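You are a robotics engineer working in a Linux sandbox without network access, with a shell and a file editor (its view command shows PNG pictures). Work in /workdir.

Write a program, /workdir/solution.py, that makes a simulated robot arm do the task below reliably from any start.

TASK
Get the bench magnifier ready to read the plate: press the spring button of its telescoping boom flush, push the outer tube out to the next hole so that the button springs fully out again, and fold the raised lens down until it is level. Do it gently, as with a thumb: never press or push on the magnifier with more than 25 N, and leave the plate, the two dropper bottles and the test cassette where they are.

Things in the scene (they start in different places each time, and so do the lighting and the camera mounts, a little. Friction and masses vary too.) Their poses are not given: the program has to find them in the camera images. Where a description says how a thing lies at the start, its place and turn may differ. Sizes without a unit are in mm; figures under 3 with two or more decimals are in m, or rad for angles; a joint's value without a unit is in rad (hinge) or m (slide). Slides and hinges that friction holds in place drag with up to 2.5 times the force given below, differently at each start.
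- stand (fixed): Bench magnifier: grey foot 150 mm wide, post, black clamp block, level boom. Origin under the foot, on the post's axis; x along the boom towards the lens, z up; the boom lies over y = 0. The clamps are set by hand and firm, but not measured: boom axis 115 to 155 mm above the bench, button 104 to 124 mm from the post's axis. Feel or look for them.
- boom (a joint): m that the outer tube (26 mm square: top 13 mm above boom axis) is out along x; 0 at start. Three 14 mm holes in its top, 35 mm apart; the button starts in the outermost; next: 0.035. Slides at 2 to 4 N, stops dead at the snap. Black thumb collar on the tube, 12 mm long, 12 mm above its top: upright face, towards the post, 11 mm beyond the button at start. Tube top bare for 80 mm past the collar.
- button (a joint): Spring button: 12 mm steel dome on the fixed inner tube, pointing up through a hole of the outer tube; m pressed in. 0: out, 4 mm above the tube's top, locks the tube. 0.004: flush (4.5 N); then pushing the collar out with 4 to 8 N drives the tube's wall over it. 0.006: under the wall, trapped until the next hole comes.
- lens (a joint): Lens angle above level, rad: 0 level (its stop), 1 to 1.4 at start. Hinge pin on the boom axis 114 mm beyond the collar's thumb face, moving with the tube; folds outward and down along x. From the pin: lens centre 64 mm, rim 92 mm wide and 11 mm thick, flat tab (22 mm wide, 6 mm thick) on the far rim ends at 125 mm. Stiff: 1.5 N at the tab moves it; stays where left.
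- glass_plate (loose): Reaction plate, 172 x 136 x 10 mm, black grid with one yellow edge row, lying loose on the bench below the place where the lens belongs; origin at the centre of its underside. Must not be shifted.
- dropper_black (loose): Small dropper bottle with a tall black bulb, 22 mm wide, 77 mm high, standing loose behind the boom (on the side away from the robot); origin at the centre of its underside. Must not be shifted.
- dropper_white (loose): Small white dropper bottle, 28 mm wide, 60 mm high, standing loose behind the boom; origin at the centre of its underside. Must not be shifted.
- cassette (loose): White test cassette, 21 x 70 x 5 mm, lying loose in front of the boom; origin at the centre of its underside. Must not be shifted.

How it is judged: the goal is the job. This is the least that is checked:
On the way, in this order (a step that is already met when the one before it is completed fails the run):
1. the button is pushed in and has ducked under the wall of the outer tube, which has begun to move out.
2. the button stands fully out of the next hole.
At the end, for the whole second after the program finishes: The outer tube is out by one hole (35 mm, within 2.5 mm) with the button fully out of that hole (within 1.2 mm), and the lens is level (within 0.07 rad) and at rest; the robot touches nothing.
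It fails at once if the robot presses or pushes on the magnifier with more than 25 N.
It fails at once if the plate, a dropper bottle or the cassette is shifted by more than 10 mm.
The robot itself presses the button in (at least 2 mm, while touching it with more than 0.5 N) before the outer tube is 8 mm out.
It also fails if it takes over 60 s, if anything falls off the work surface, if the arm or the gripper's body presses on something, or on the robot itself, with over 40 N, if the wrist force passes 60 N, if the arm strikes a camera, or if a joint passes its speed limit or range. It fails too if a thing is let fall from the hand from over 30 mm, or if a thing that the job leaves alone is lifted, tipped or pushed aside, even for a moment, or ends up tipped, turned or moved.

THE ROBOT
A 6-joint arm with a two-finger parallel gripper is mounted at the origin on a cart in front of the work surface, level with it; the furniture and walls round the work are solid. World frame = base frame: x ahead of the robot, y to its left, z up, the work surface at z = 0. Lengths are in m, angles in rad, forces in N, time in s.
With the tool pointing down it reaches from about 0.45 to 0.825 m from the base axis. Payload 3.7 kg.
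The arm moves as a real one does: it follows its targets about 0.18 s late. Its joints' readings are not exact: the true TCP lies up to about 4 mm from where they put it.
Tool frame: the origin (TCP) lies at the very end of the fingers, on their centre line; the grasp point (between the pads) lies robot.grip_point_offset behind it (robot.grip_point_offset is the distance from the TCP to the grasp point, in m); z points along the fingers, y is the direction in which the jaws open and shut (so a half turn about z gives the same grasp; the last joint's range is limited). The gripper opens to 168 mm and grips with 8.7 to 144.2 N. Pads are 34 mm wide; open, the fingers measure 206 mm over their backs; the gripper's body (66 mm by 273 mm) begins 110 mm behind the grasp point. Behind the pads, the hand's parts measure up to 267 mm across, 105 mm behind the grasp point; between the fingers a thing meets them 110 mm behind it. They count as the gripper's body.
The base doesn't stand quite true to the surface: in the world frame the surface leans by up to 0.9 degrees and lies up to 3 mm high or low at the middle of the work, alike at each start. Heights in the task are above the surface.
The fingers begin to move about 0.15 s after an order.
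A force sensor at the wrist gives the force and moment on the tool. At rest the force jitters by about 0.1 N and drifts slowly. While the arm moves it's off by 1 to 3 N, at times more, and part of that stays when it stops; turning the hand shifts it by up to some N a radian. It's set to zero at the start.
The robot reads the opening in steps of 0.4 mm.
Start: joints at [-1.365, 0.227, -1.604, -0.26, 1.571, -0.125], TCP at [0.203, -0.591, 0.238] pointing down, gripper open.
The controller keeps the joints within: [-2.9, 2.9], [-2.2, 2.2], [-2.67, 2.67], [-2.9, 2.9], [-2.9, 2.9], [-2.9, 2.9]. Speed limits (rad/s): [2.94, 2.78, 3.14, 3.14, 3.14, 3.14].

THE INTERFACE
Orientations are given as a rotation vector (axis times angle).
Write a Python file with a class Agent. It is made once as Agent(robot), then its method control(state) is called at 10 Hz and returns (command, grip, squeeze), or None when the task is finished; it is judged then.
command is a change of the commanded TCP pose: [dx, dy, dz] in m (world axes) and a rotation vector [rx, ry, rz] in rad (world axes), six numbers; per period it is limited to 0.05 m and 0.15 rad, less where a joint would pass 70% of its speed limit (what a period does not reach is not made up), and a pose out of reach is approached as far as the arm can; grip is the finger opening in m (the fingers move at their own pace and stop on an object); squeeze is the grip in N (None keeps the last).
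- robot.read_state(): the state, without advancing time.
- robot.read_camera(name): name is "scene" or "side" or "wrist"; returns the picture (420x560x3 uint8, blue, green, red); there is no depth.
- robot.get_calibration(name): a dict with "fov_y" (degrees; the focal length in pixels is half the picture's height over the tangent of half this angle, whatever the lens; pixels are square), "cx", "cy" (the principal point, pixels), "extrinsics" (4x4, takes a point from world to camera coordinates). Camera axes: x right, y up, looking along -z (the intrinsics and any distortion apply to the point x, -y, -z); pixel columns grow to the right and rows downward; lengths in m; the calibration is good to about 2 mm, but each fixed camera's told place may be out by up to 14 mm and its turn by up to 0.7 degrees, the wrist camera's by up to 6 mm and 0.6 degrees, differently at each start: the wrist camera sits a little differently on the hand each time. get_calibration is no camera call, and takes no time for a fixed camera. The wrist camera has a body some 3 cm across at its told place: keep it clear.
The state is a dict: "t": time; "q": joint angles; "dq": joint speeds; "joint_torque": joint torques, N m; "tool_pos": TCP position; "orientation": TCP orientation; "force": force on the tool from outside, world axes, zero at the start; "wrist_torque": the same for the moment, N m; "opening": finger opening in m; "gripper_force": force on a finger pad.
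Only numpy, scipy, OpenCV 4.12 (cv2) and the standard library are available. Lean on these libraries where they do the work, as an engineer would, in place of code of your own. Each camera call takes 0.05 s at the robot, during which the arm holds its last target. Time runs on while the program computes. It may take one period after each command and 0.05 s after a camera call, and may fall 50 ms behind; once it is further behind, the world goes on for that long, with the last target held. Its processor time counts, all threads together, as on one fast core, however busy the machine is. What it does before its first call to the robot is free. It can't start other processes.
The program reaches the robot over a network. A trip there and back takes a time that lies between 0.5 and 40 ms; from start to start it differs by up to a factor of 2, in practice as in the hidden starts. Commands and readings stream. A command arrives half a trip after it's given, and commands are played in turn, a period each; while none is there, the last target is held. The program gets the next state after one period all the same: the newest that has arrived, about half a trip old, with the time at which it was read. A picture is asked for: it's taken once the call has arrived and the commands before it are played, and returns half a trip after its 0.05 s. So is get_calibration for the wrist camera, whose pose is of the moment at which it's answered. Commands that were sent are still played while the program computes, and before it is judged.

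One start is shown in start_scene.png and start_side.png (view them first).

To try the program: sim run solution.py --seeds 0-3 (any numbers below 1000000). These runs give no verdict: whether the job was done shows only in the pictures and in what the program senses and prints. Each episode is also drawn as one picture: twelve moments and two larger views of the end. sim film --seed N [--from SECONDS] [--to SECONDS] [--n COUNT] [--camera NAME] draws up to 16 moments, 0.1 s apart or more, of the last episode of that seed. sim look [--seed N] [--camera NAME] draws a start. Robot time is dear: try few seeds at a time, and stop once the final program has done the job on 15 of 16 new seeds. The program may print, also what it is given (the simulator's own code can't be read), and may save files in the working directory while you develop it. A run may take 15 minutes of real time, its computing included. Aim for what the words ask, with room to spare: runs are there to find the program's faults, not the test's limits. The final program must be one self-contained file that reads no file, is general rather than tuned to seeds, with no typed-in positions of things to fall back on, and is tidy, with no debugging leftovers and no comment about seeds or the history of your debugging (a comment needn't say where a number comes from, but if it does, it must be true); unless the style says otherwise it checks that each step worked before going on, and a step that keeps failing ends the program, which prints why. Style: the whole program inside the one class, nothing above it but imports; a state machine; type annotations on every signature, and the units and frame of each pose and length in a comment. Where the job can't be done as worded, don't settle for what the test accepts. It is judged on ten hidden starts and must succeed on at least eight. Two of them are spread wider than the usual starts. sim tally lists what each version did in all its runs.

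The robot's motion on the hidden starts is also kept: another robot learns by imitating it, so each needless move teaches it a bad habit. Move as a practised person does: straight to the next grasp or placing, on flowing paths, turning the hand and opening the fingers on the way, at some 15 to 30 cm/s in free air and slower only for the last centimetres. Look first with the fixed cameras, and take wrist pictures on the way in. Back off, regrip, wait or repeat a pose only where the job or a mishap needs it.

View /workdir/start_scene.png

View /workdir/start_side.png

```bash
cd /workdir; ls -la; sim --help; sim run --help; sim look --help; sim film --help; nproc; python3 -V
```

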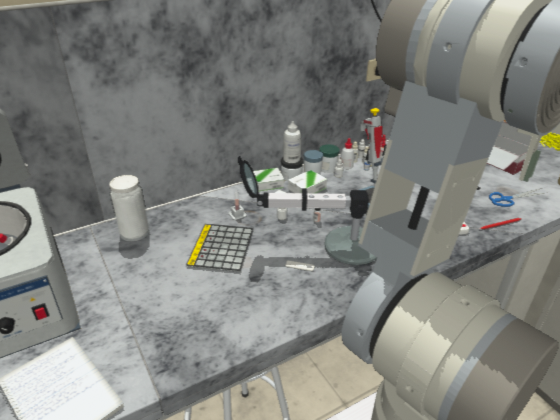

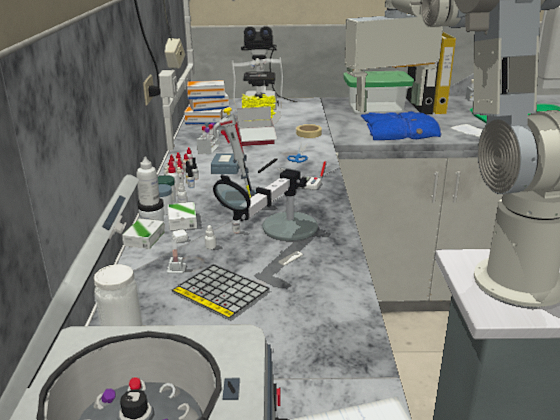

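```text
total 696
drwxr-xr-x  3 agent agent   4096 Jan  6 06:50 .
drwxr-xr-x 23 root  root    4096 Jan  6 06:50 ..
drwxr-xr-x  2 agent agent   4096 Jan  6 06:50 pics
-rw-r--r--  1 agent agent 310655 Jan  1  1970 start_scene.png
-rw-r--r--  1 agent agent 389116 Jan  1  1970 start_side.png
usage: sim [-h] {run,look,film,tally} ...

positional arguments:
  {run,look,film,tally}

options:
  -h, --help            show this help message and exit
usage: sim run [-h] [--seeds SEEDS] [--film] program

positional arguments:
  program

options:
  -h, --help     show this help message and exit
  --seeds SEEDS
  --film
usage: sim look [-h] [--seed SEED] [--camera CAMERA]

options:
  -h, --help       show this help message and exit
  --seed SEED
  --camera CAMERA
usage: sim film [-h] [--seed SEED] [--from START] [--to STOP] [--n N]
                [--camera CAMERA]

options:
  -h, --help       show this help message and exit
  --seed SEED
  --from START
  --to STOP
  --n N
  --camera CAMERA
4
Python 3.13.15
```

```bash
cd /workdir; for s in 0 1 2 3; do sim look --seed $s; done; sim look --seed 0 --camera wrist; ls -la pics; sim tally
```

```text
picture: /workdir/pics/look_1.png
picture: /workdir/pics/look_2.png
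picture: /workdir/pics/look_3.png
picture: /workdir/pics/look_4.png
picture: /workdir/pics/look_5.png
total 1540
drwxr-xr-x 2 agent agent   4096 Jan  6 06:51 .
drwxr-xr-x 3 agent agent   4096 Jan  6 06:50 ..
-rw-r--r-- 1 agent agent 313879 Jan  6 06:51 look_1.png
-rw-r--r-- 1 agent agent 318912 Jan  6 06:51 look_2.png
-rw-r--r-- 1 agent agent 320397 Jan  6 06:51 look_3.png
-rw-r--r-- 1 agent agent 319769 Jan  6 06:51 look_4.png
-rw-r--r-- 1 agent agent 286078 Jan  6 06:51 look_5.png
no runs yet
```

```bash
cd /workdir; mkdir -p data; cat > cap.py <<'E'
import numpy as np, cv2, pickle, time, os
class Agent:
    def __init__(s, robot): s.r=robot
    def control(s, st):
        d={'st':st}
        for n in ('scene','side','wrist'):
            d[n]=(s.r.read_camera(n), s.r.get_calibration(n))
        k=len(os.listdir('/workdir/data'))
        pickle.dump(d,open(f'/workdir/data/c{time.time_ns()}.pkl','wb'))
        print(st, [d[n][1] for n in ('scene','side','wrist')], [a for a in dir(s.r) if not a.startswith('_')], s.r.grip_point_offset)
        return None
E
sim run cap.py --seeds 0-1; ls data; python3 -c "
import cv2,numpy as np
im=[cv2.imread(f'pics/look_{i}.png') for i in range(1,6)]
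print([i.shape for i in im])
cv2.imwrite('m.png',np.vstack([np.hstack(im[:3]),np.hstack(im[3:]+[im[0]*0])]))"
```

View /workdir/m.png

```text
seed 0: ran (1.52 s)
  peaks (forces smoothed over 0.04 s; joint_speed as a share of its limit): {'wrist_N': 0.02, 'joint_speed': 0.0}
  printed:
    {'t': 0.0, 'q': array([-1.36510641,  0.22722843, -1.6049551 , -0.25952804,  1.57079735,
           -0.12510629]), 'dq': array([ 0.00091562, -0.00031282, -0.00088668, -0.00109225, -0.00116428,
            0.00031133]), 'joint_torque': array([ 3.38017985e-01, -4.45863571e+01,  3.37121417e+01, -8.83540812e+00,
            1.45973129e-02,  1.12940598e-02]), 'tool_pos': array([ 0.20291101, -0.59063779,  0.23758356]), 'orientation': array([-2.55584728e+00,  1.82464262e+00,  2.14457993e-03]), 'force': array([0., 0., 0.]), 'wrist_torque': array([-5.36676866e-05, -7.55121496e-04,  4.56780846e-04]), 'gripper_force': 0.0, 'opening': 0.167926} [{'fov_y': 48.056974154303504, 'cx': 274.1477796198433, 'cy': 211.5576904278572, 'extrinsics': array([[-0.52493405, -0.85081014, -0.02379822,  0.20097479],
           [ 0.51448036, -0.33945088,  0.78745353, -0.41292186],
           [-0.67805177,  0.40111745,  0.61591443, -0.76133082],
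           [ 0.        ,  0.        ,  0.        ,  1.        ]])}, {'fov_y': 40.13123871014613, 'cx': 273.1820077297262, 'cy': 214.85715304202793, 'extrinsics': array([[-0.99984322, -0.01745564,  0.00297295,  0.56456417],
           [ 0.01072795, -0.46359103,  0.88598435, -0.15438907],
           [-0.01408719,  0.88587734,  0.46370561, -1.29070792],
           [ 0.        ,  0.        ,  0.        ,  1.        ]])}, {'fov_y': 55.32634572819958, 'cx': 279.9823967830579, 'cy': 209.46184915166998, 'extrinsics': array([[-9.45591547e-01, -3.25355727e-01,  5.27241395e-04,
            -1.60358550e-02],
           [ 3.13474581e-01, -9.11492539e-01, -2.66298775e-01,
            -5.67039335e-01],
           [ 8.71224081e-02, -2.51644593e-01,  9.63890390e-01,
            -6.30378333e-01],
           [ 0.00000000e+00,  0.00000000e+00,  0.00000000e+00,
             1.00000000e+00]])}] ['IKError', 'get_calibration', 'grip_point_offset', 'read_camera', 'read_state'] 0.0115
seed 1: ran (1.52 s)
  peaks (forces smoothed over 0.04 s; joint_speed as a share of its limit): {'wrist_N': 0.02, 'joint_speed': 0.0}
  printed:
    {'t': 0.0, 'q': array([-1.36510348,  0.22723112, -1.60495919, -0.25953095,  1.57079818,
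           -0.12509854]), 'dq': array([ 2.67905513e-05,  3.13741433e-04, -6.97113541e-04, -6.10812179e-04,
            1.30903843e-03,  1.43282683e-03]), 'joint_torque': array([ 3.44101777e-01, -4.46231458e+01,  3.37260270e+01, -8.83124176e+00,
            4.55989625e-02,  2.61976861e-02]), 'tool_pos': array([ 0.20291281, -0.59063626,  0.23758034]), 'orientation': array([-2.55584026e+00,  1.82464691e+00,  2.14815523e-03]), 'force': array([0., 0., 0.]), 'wrist_torque': array([0.00875229, 0.00583452, 0.00329796]), 'gripper_force': 0.0, 'opening': 0.167926} [{'fov_y': 48.056974154303504, 'cx': 274.1477796198433, 'cy': 211.5576904278572, 'extrinsics': array([[-0.4851059 , -0.87442641, -0.00712206,  0.23108969],
           [ 0.52968937, -0.30031685,  0.79324584, -0.42778661],
           [-0.69577399,  0.38103575,  0.60885985, -0.74362668],
           [ 0.        ,  0.        ,  0.        ,  1.        ]])}, {'fov_y': 40.13123871014613, 'cx': 273.1820077297262, 'cy': 214.85715304202793, 'extrinsics': array([[-9.99986002e-01,  1.24757131e-03,  5.14185544e-03,
             5.60726477e-01],
           [ 3.93044081e-03, -4.75430455e-01,  8.79744528e-01,
            -1.52535905e-01],
           [ 3.54213871e-03,  8.79752423e-01,  4.75418897e-01,
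            -1.31739620e+00],
           [ 0.00000000e+00,  0.00000000e+00,  0.00000000e+00,
             1.00000000e+00]])}, {'fov_y': 55.32634572819958, 'cx': 279.9823967830579, 'cy': 209.46184915166998, 'extrinsics': array([[-9.45591594e-01, -3.25355588e-01,  5.27101617e-04,
            -1.60315229e-02],
           [ 3.13474460e-01, -9.11492509e-01, -2.66299020e-01,
            -5.67040349e-01],
           [ 8.71223235e-02, -2.51644882e-01,  9.63890323e-01,
            -6.30375477e-01],
           [ 0.00000000e+00,  0.00000000e+00,  0.00000000e+00,
             1.00000000e+00]])}] ['IKError', 'get_calibration', 'grip_point_offset', 'read_camera', 'read_state'] 0.0115
2 run
c1799218304235132827.pkl
c1799218304258561026.pkl
[(420, 560, 3), (420, 560, 3), (420, 560, 3), (420, 560, 3), (420, 560, 3)]
```

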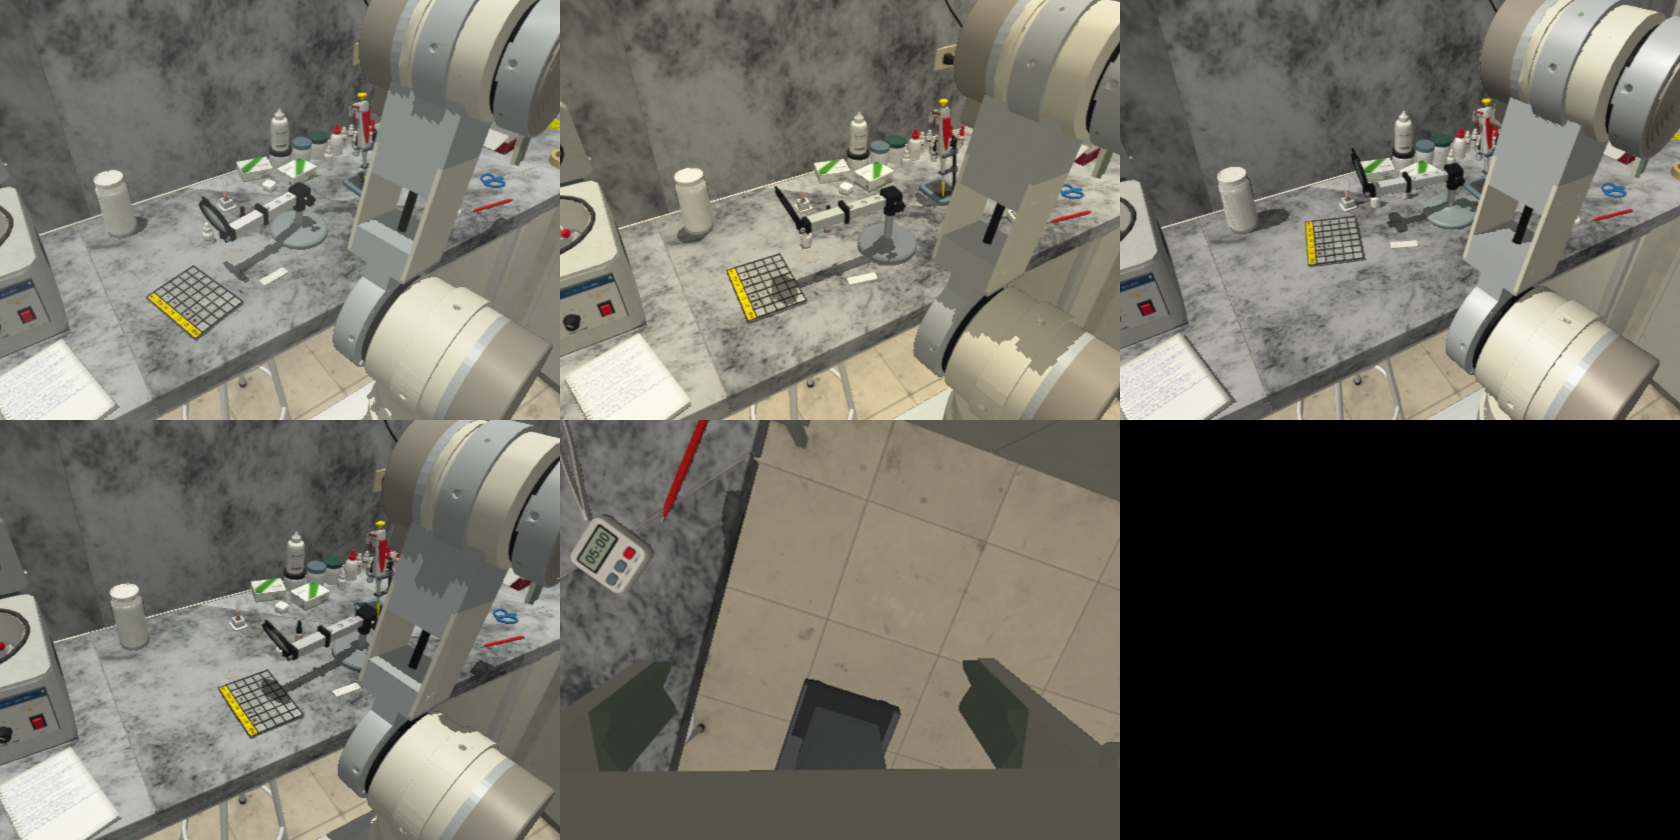

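```bash
cd /workdir; sed -i '/print(/d' cap.py; sim run cap.py --seeds 2-11 | grep -c ran; cat > v.py <<'E'
import cv2,numpy as np,pickle,glob
D=[pickle.load(open(f,'rb')) for f in sorted(glob.glob('data/c*.pkl'))]
for n,(x,y) in (('scene',(130,130)),('side',(120,130))):
    im=[cv2.resize(d[n][0][y:y+220,x:x+280],None,fx=1.75,fy=1.75,interpolation=cv2.INTER_CUBIC) for d in D]
    cv2.imwrite(n+'.png',np.vstack([np.hstack(im[i:i+4]) for i in (0,4,8)]))
for n in ('scene','side','wrist'):
    print(n,np.linalg.inv(D[0][n][1]['extrinsics'])[:3,3])
from scipy.spatial.transform import Rotation as R
st=D[0]['st'];T=np.eye(4);T[:3,:3]=R.from_rotvec(st['orientation']).as_matrix();T[:3,3]=st['tool_pos']
print(T, np.linalg.inv(D[0]['wrist'][1]['extrinsics']@T))
E
python3 v.py
```

View /workdir/scene.png

View /workdir/side.png

```text
10
scene [-0.17869911  0.35694775  0.79375021]
side [0.56598456 1.08576274 0.7576245 ]
wrist [ 0.21751317 -0.68069974  0.45661898]
[[ 3.24791262e-01 -9.45785648e-01 -3.78705503e-04  2.02912811e-01]
 [-9.45783918e-01 -3.24791399e-01  1.82413152e-03 -5.90636262e-01]
 [-1.84823771e-03 -2.34288406e-04 -9.99998265e-01  2.37580339e-01]
 [ 0.00000000e+00  0.00000000e+00  0.00000000e+00  1.00000000e+00]] [[ 5.95221120e-04  9.64380906e-01  2.64516754e-01  8.95178214e-02]
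 [ 9.99999532e-01 -3.72328011e-04 -8.92778298e-04  1.53917145e-02]
 [-7.62491347e-04  2.64517161e-01 -9.64380677e-01 -2.19208081e-01]
 [ 0.00000000e+00  0.00000000e+00  0.00000000e+00  1.00000000e+00]]
```

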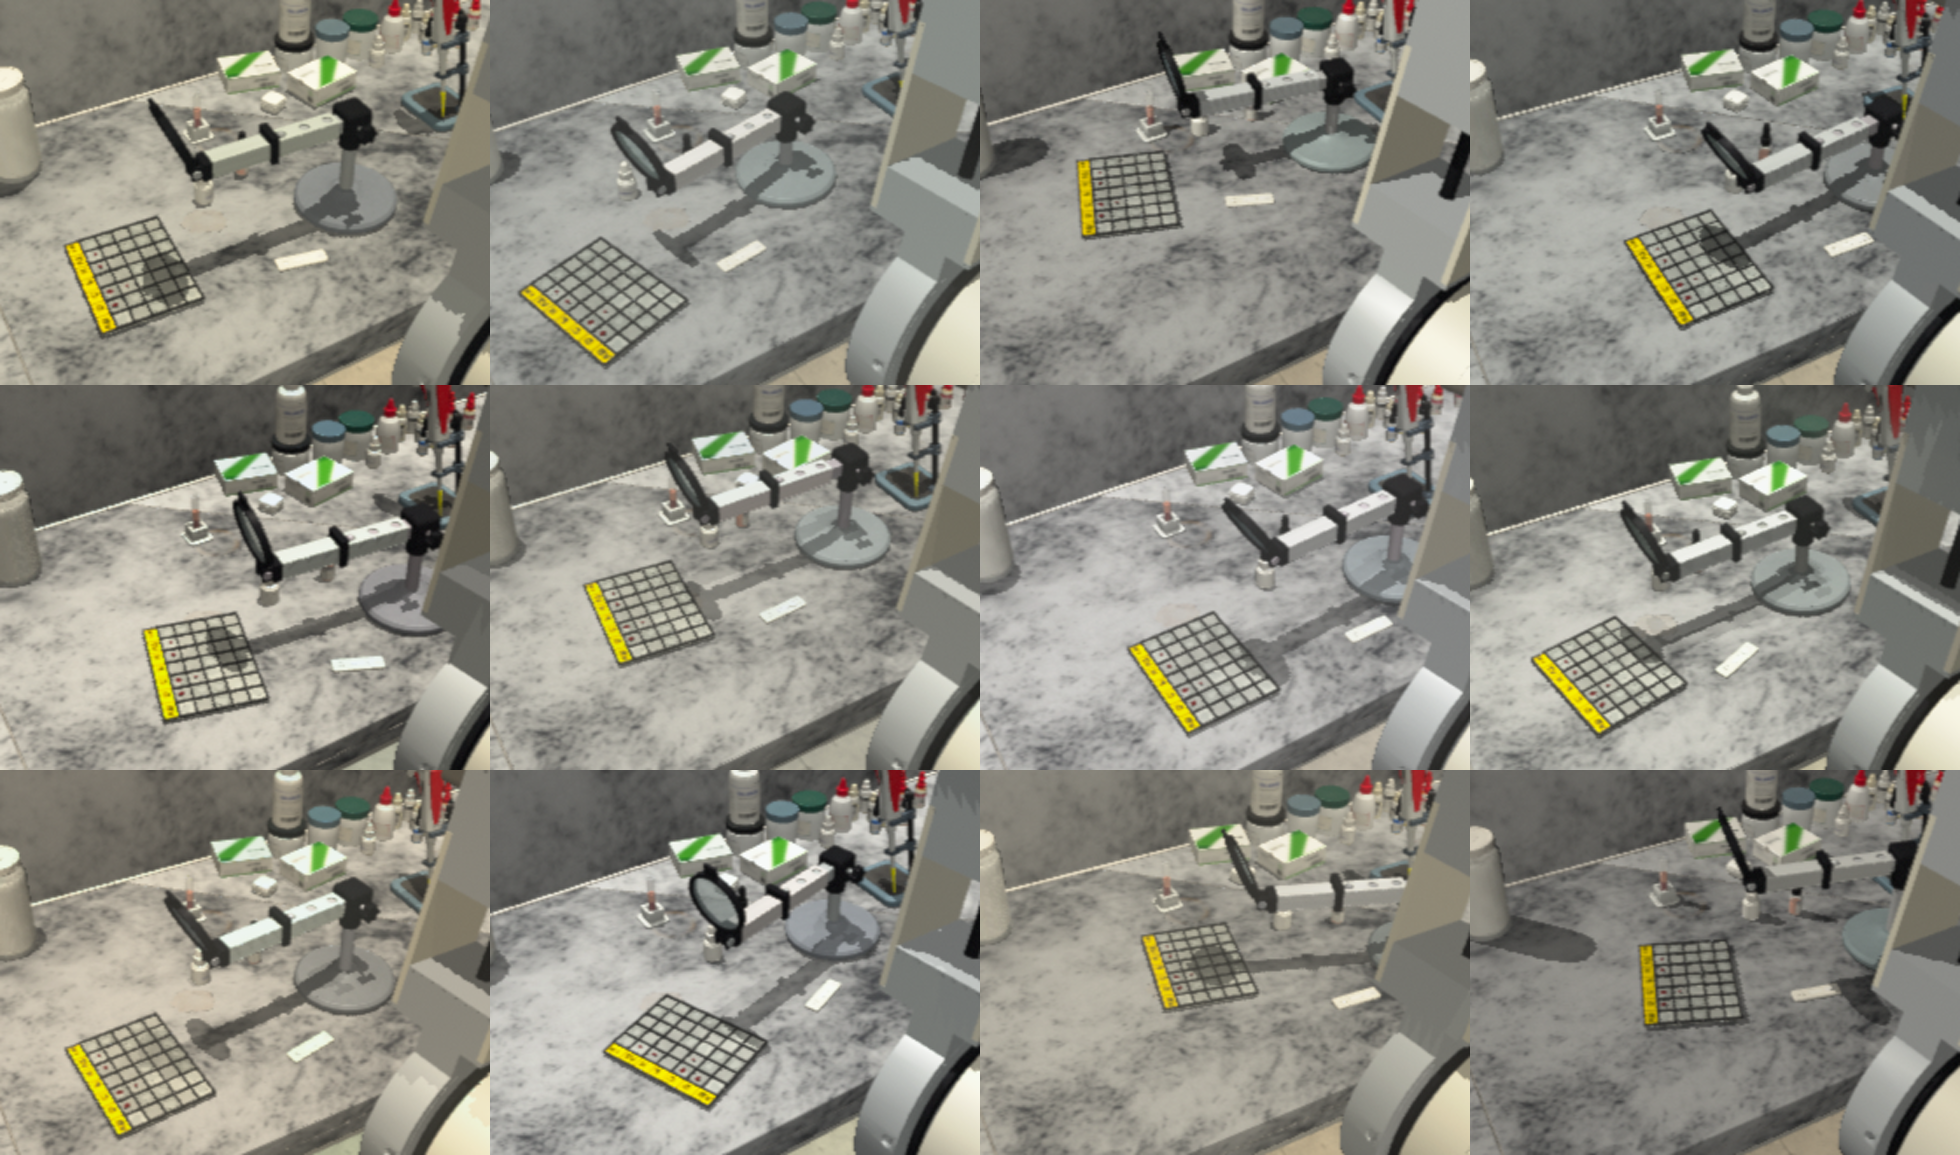

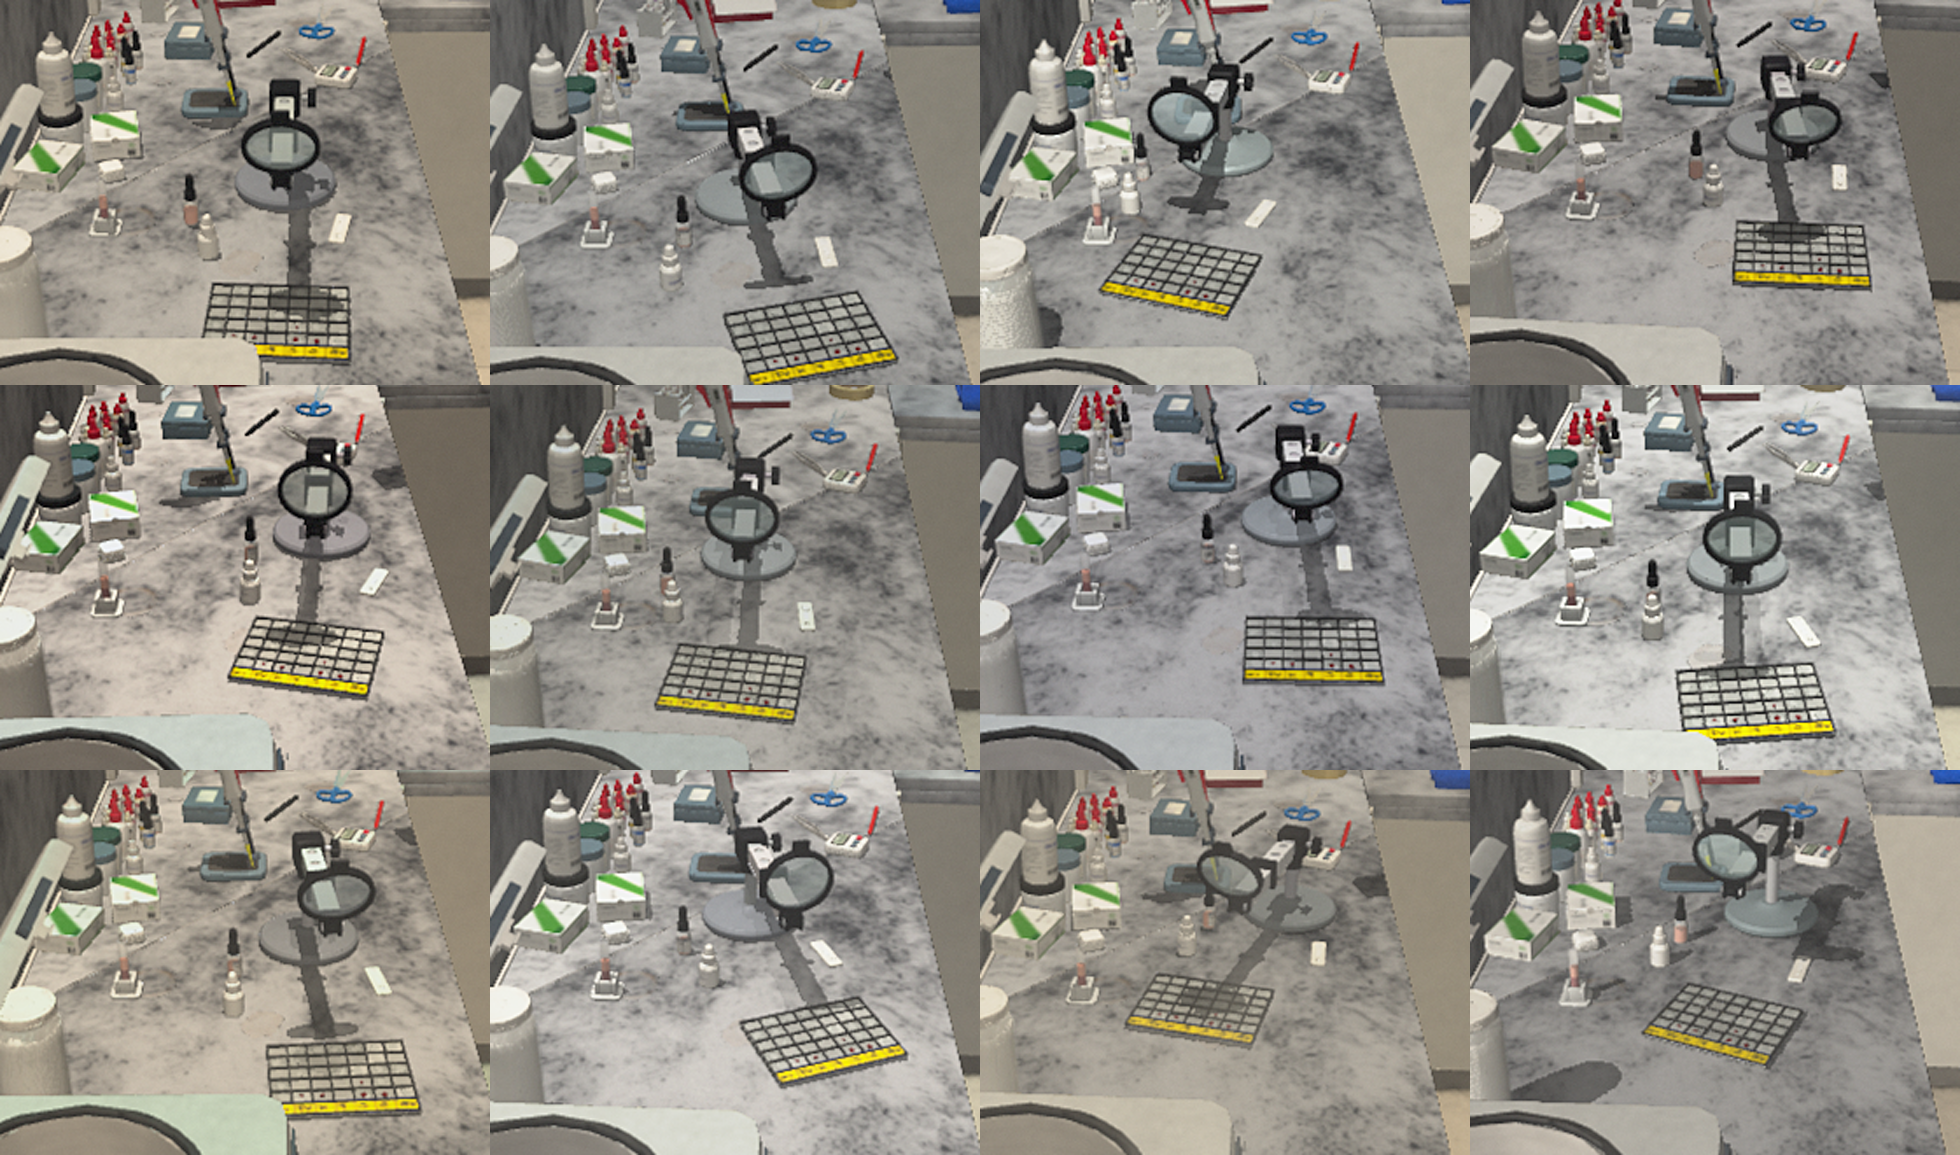

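```bash
cd /workdir; cat > tl.py <<'E'
import cv2,numpy as np,pickle,glob
np.set_printoptions(precision=4,suppress=True,linewidth=160)
def ray(c,u,v):
    f=210/np.tan(np.radians(c['fov_y']/2));T=np.linalg.inv(c['extrinsics'])
    d=T[:3,:3]@np.array([(u-c['cx'])/f,-(v-c['cy'])/f,-1]);return T[:3,3],d/np.linalg.norm(d)
def tri(rs):
    A=sum(np.eye(3)-np.outer(d,d) for o,d in rs);b=sum((np.eye(3)-np.outer(d,d))@o for o,d in rs);return np.linalg.solve(A,b)
def onz(c,u,v,z):
    o,d=ray(c,u,v);return o+d*(z-o[2])/d[2]
E
cat > t.py <<'E'
from tl import *
D=[pickle.load(open(f,'rb')) for f in sorted(glob.glob('data/c*.pkl'))]
S=lambda x,y:(130+x/1.75,130+y/1.75);E=lambda x,y:(120+x/1.75,130+y/1.75)
d=D[0]
for n,a,b in (('block',(350,105),(285,86)),('hinge',(200,165),(282,178)),('foot',(345,198),(286,183)),('pip',(440,105),(215,100))):
    print(n,tri([ray(d['scene'][1],*S(*a)),ray(d['side'][1],*E(*b))]))
for i,d in enumerate(D):
    im=d['scene'][0];h=cv2.cvtColor(im,cv2.COLOR_BGR2HSV);m=cv2.inRange(h,(20,150,80),(35,255,255))
    n,l,s,c=cv2.connectedComponentsWithStats(cv2.dilate(m,np.ones((3,3))));k=1+np.argmax(s[1:,4]);print(i,onz(d['scene'][1],*c[k],0.01))
cv2.imwrite('m.png',np.hstack([cv2.resize(D[i]['wrist'][0],None,fx=1.7,fy=1.7,interpolation=cv2.INTER_CUBIC) for i in (0,11)]))
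E
python3 t.py
cat > ex.py <<'E'
import numpy as np, cv2, pickle, time, os
from scipy.spatial.transform import Rotation as R
class Agent:
    def __init__(s, robot): s.r=robot; s.g=s.run(); s.log=[]; s.grip=.168
    def control(s, st):
        s.st=st; return next(s.g,None)
    def go(s,p,yaw,T):
        p0,r0=s.p.copy(),s.R; r1=R.from_euler('xz',[np.pi,yaw]); w=(r1*r0.inv()).as_rotvec(); n=int(T*10); a0=0
        for i in range(1,n+1):
            u=i/n;a=u*u*(3-2*u); yield (np.r_[(np.array(p)-p0)*(a-a0),w*(a-a0)],s.grip,20); a0=a
        s.p=np.array(p);s.R=r1
        for i in range(6): yield (np.zeros(6),s.grip,20)
    def snap(s):
        d={'st':s.st}
        for n in ('wrist','scene','side'):
            a=s.r.read_state()['t'];im=s.r.read_camera(n);b=s.r.read_state()['t'];c=s.r.get_calibration(n);print(n,s.st['t'],a,b,s.r.read_state()['t'])
            d[n]=(im,c)
        s.log.append(d)
    def run(s):
        s.p=s.st['tool_pos'].copy();s.R=R.from_rotvec(s.st['orientation'])
        s.snap()
        yield from s.go([.55,-.08,.33],-np.pi/2,3); s.snap()
        yield from s.go([.55,-.05,.25],-np.pi/2,1); s.snap()
        s.grip=0
        for i in range(25):
            yield (np.zeros(6),s.grip,20); print(round(s.st['opening'],4),end=' ')
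        s.snap()
        yield from s.go([.55,-.05,.33],-np.pi/2,1)
        yield from s.go([.45,.45,.42],-np.pi/2,3); s.snap()
        yield from s.go([.45,.45,.42],0,2.5); s.snap()
        pickle.dump(s.log,open('/workdir/data/e0.pkl','wb'))
E

```

View /workdir/m.png

```text
block [ 0.5384 -0.1825  0.1719]
hinge [0.5456 0.0345 0.151 ]
foot [ 0.5342 -0.1837  0.0141]
pip [ 0.6488 -0.4493  0.0179]
0 [0.555  0.1927 0.01  ]
1 [0.483 0.189 0.01 ]
2 [0.6672 0.0903 0.01  ]
3 [0.4895 0.0653 0.01  ]
4 [0.5375 0.1037 0.01  ]
5 [0.6031 0.1146 0.01  ]
6 [0.4989 0.0911 0.01  ]
7 [0.515  0.1583 0.01  ]
8 [0.5159 0.1757 0.01  ]
9 [0.4707 0.0771 0.01  ]
10 [0.6377 0.0069 0.01  ]
11 [0.5905 0.0328 0.01  ]
```

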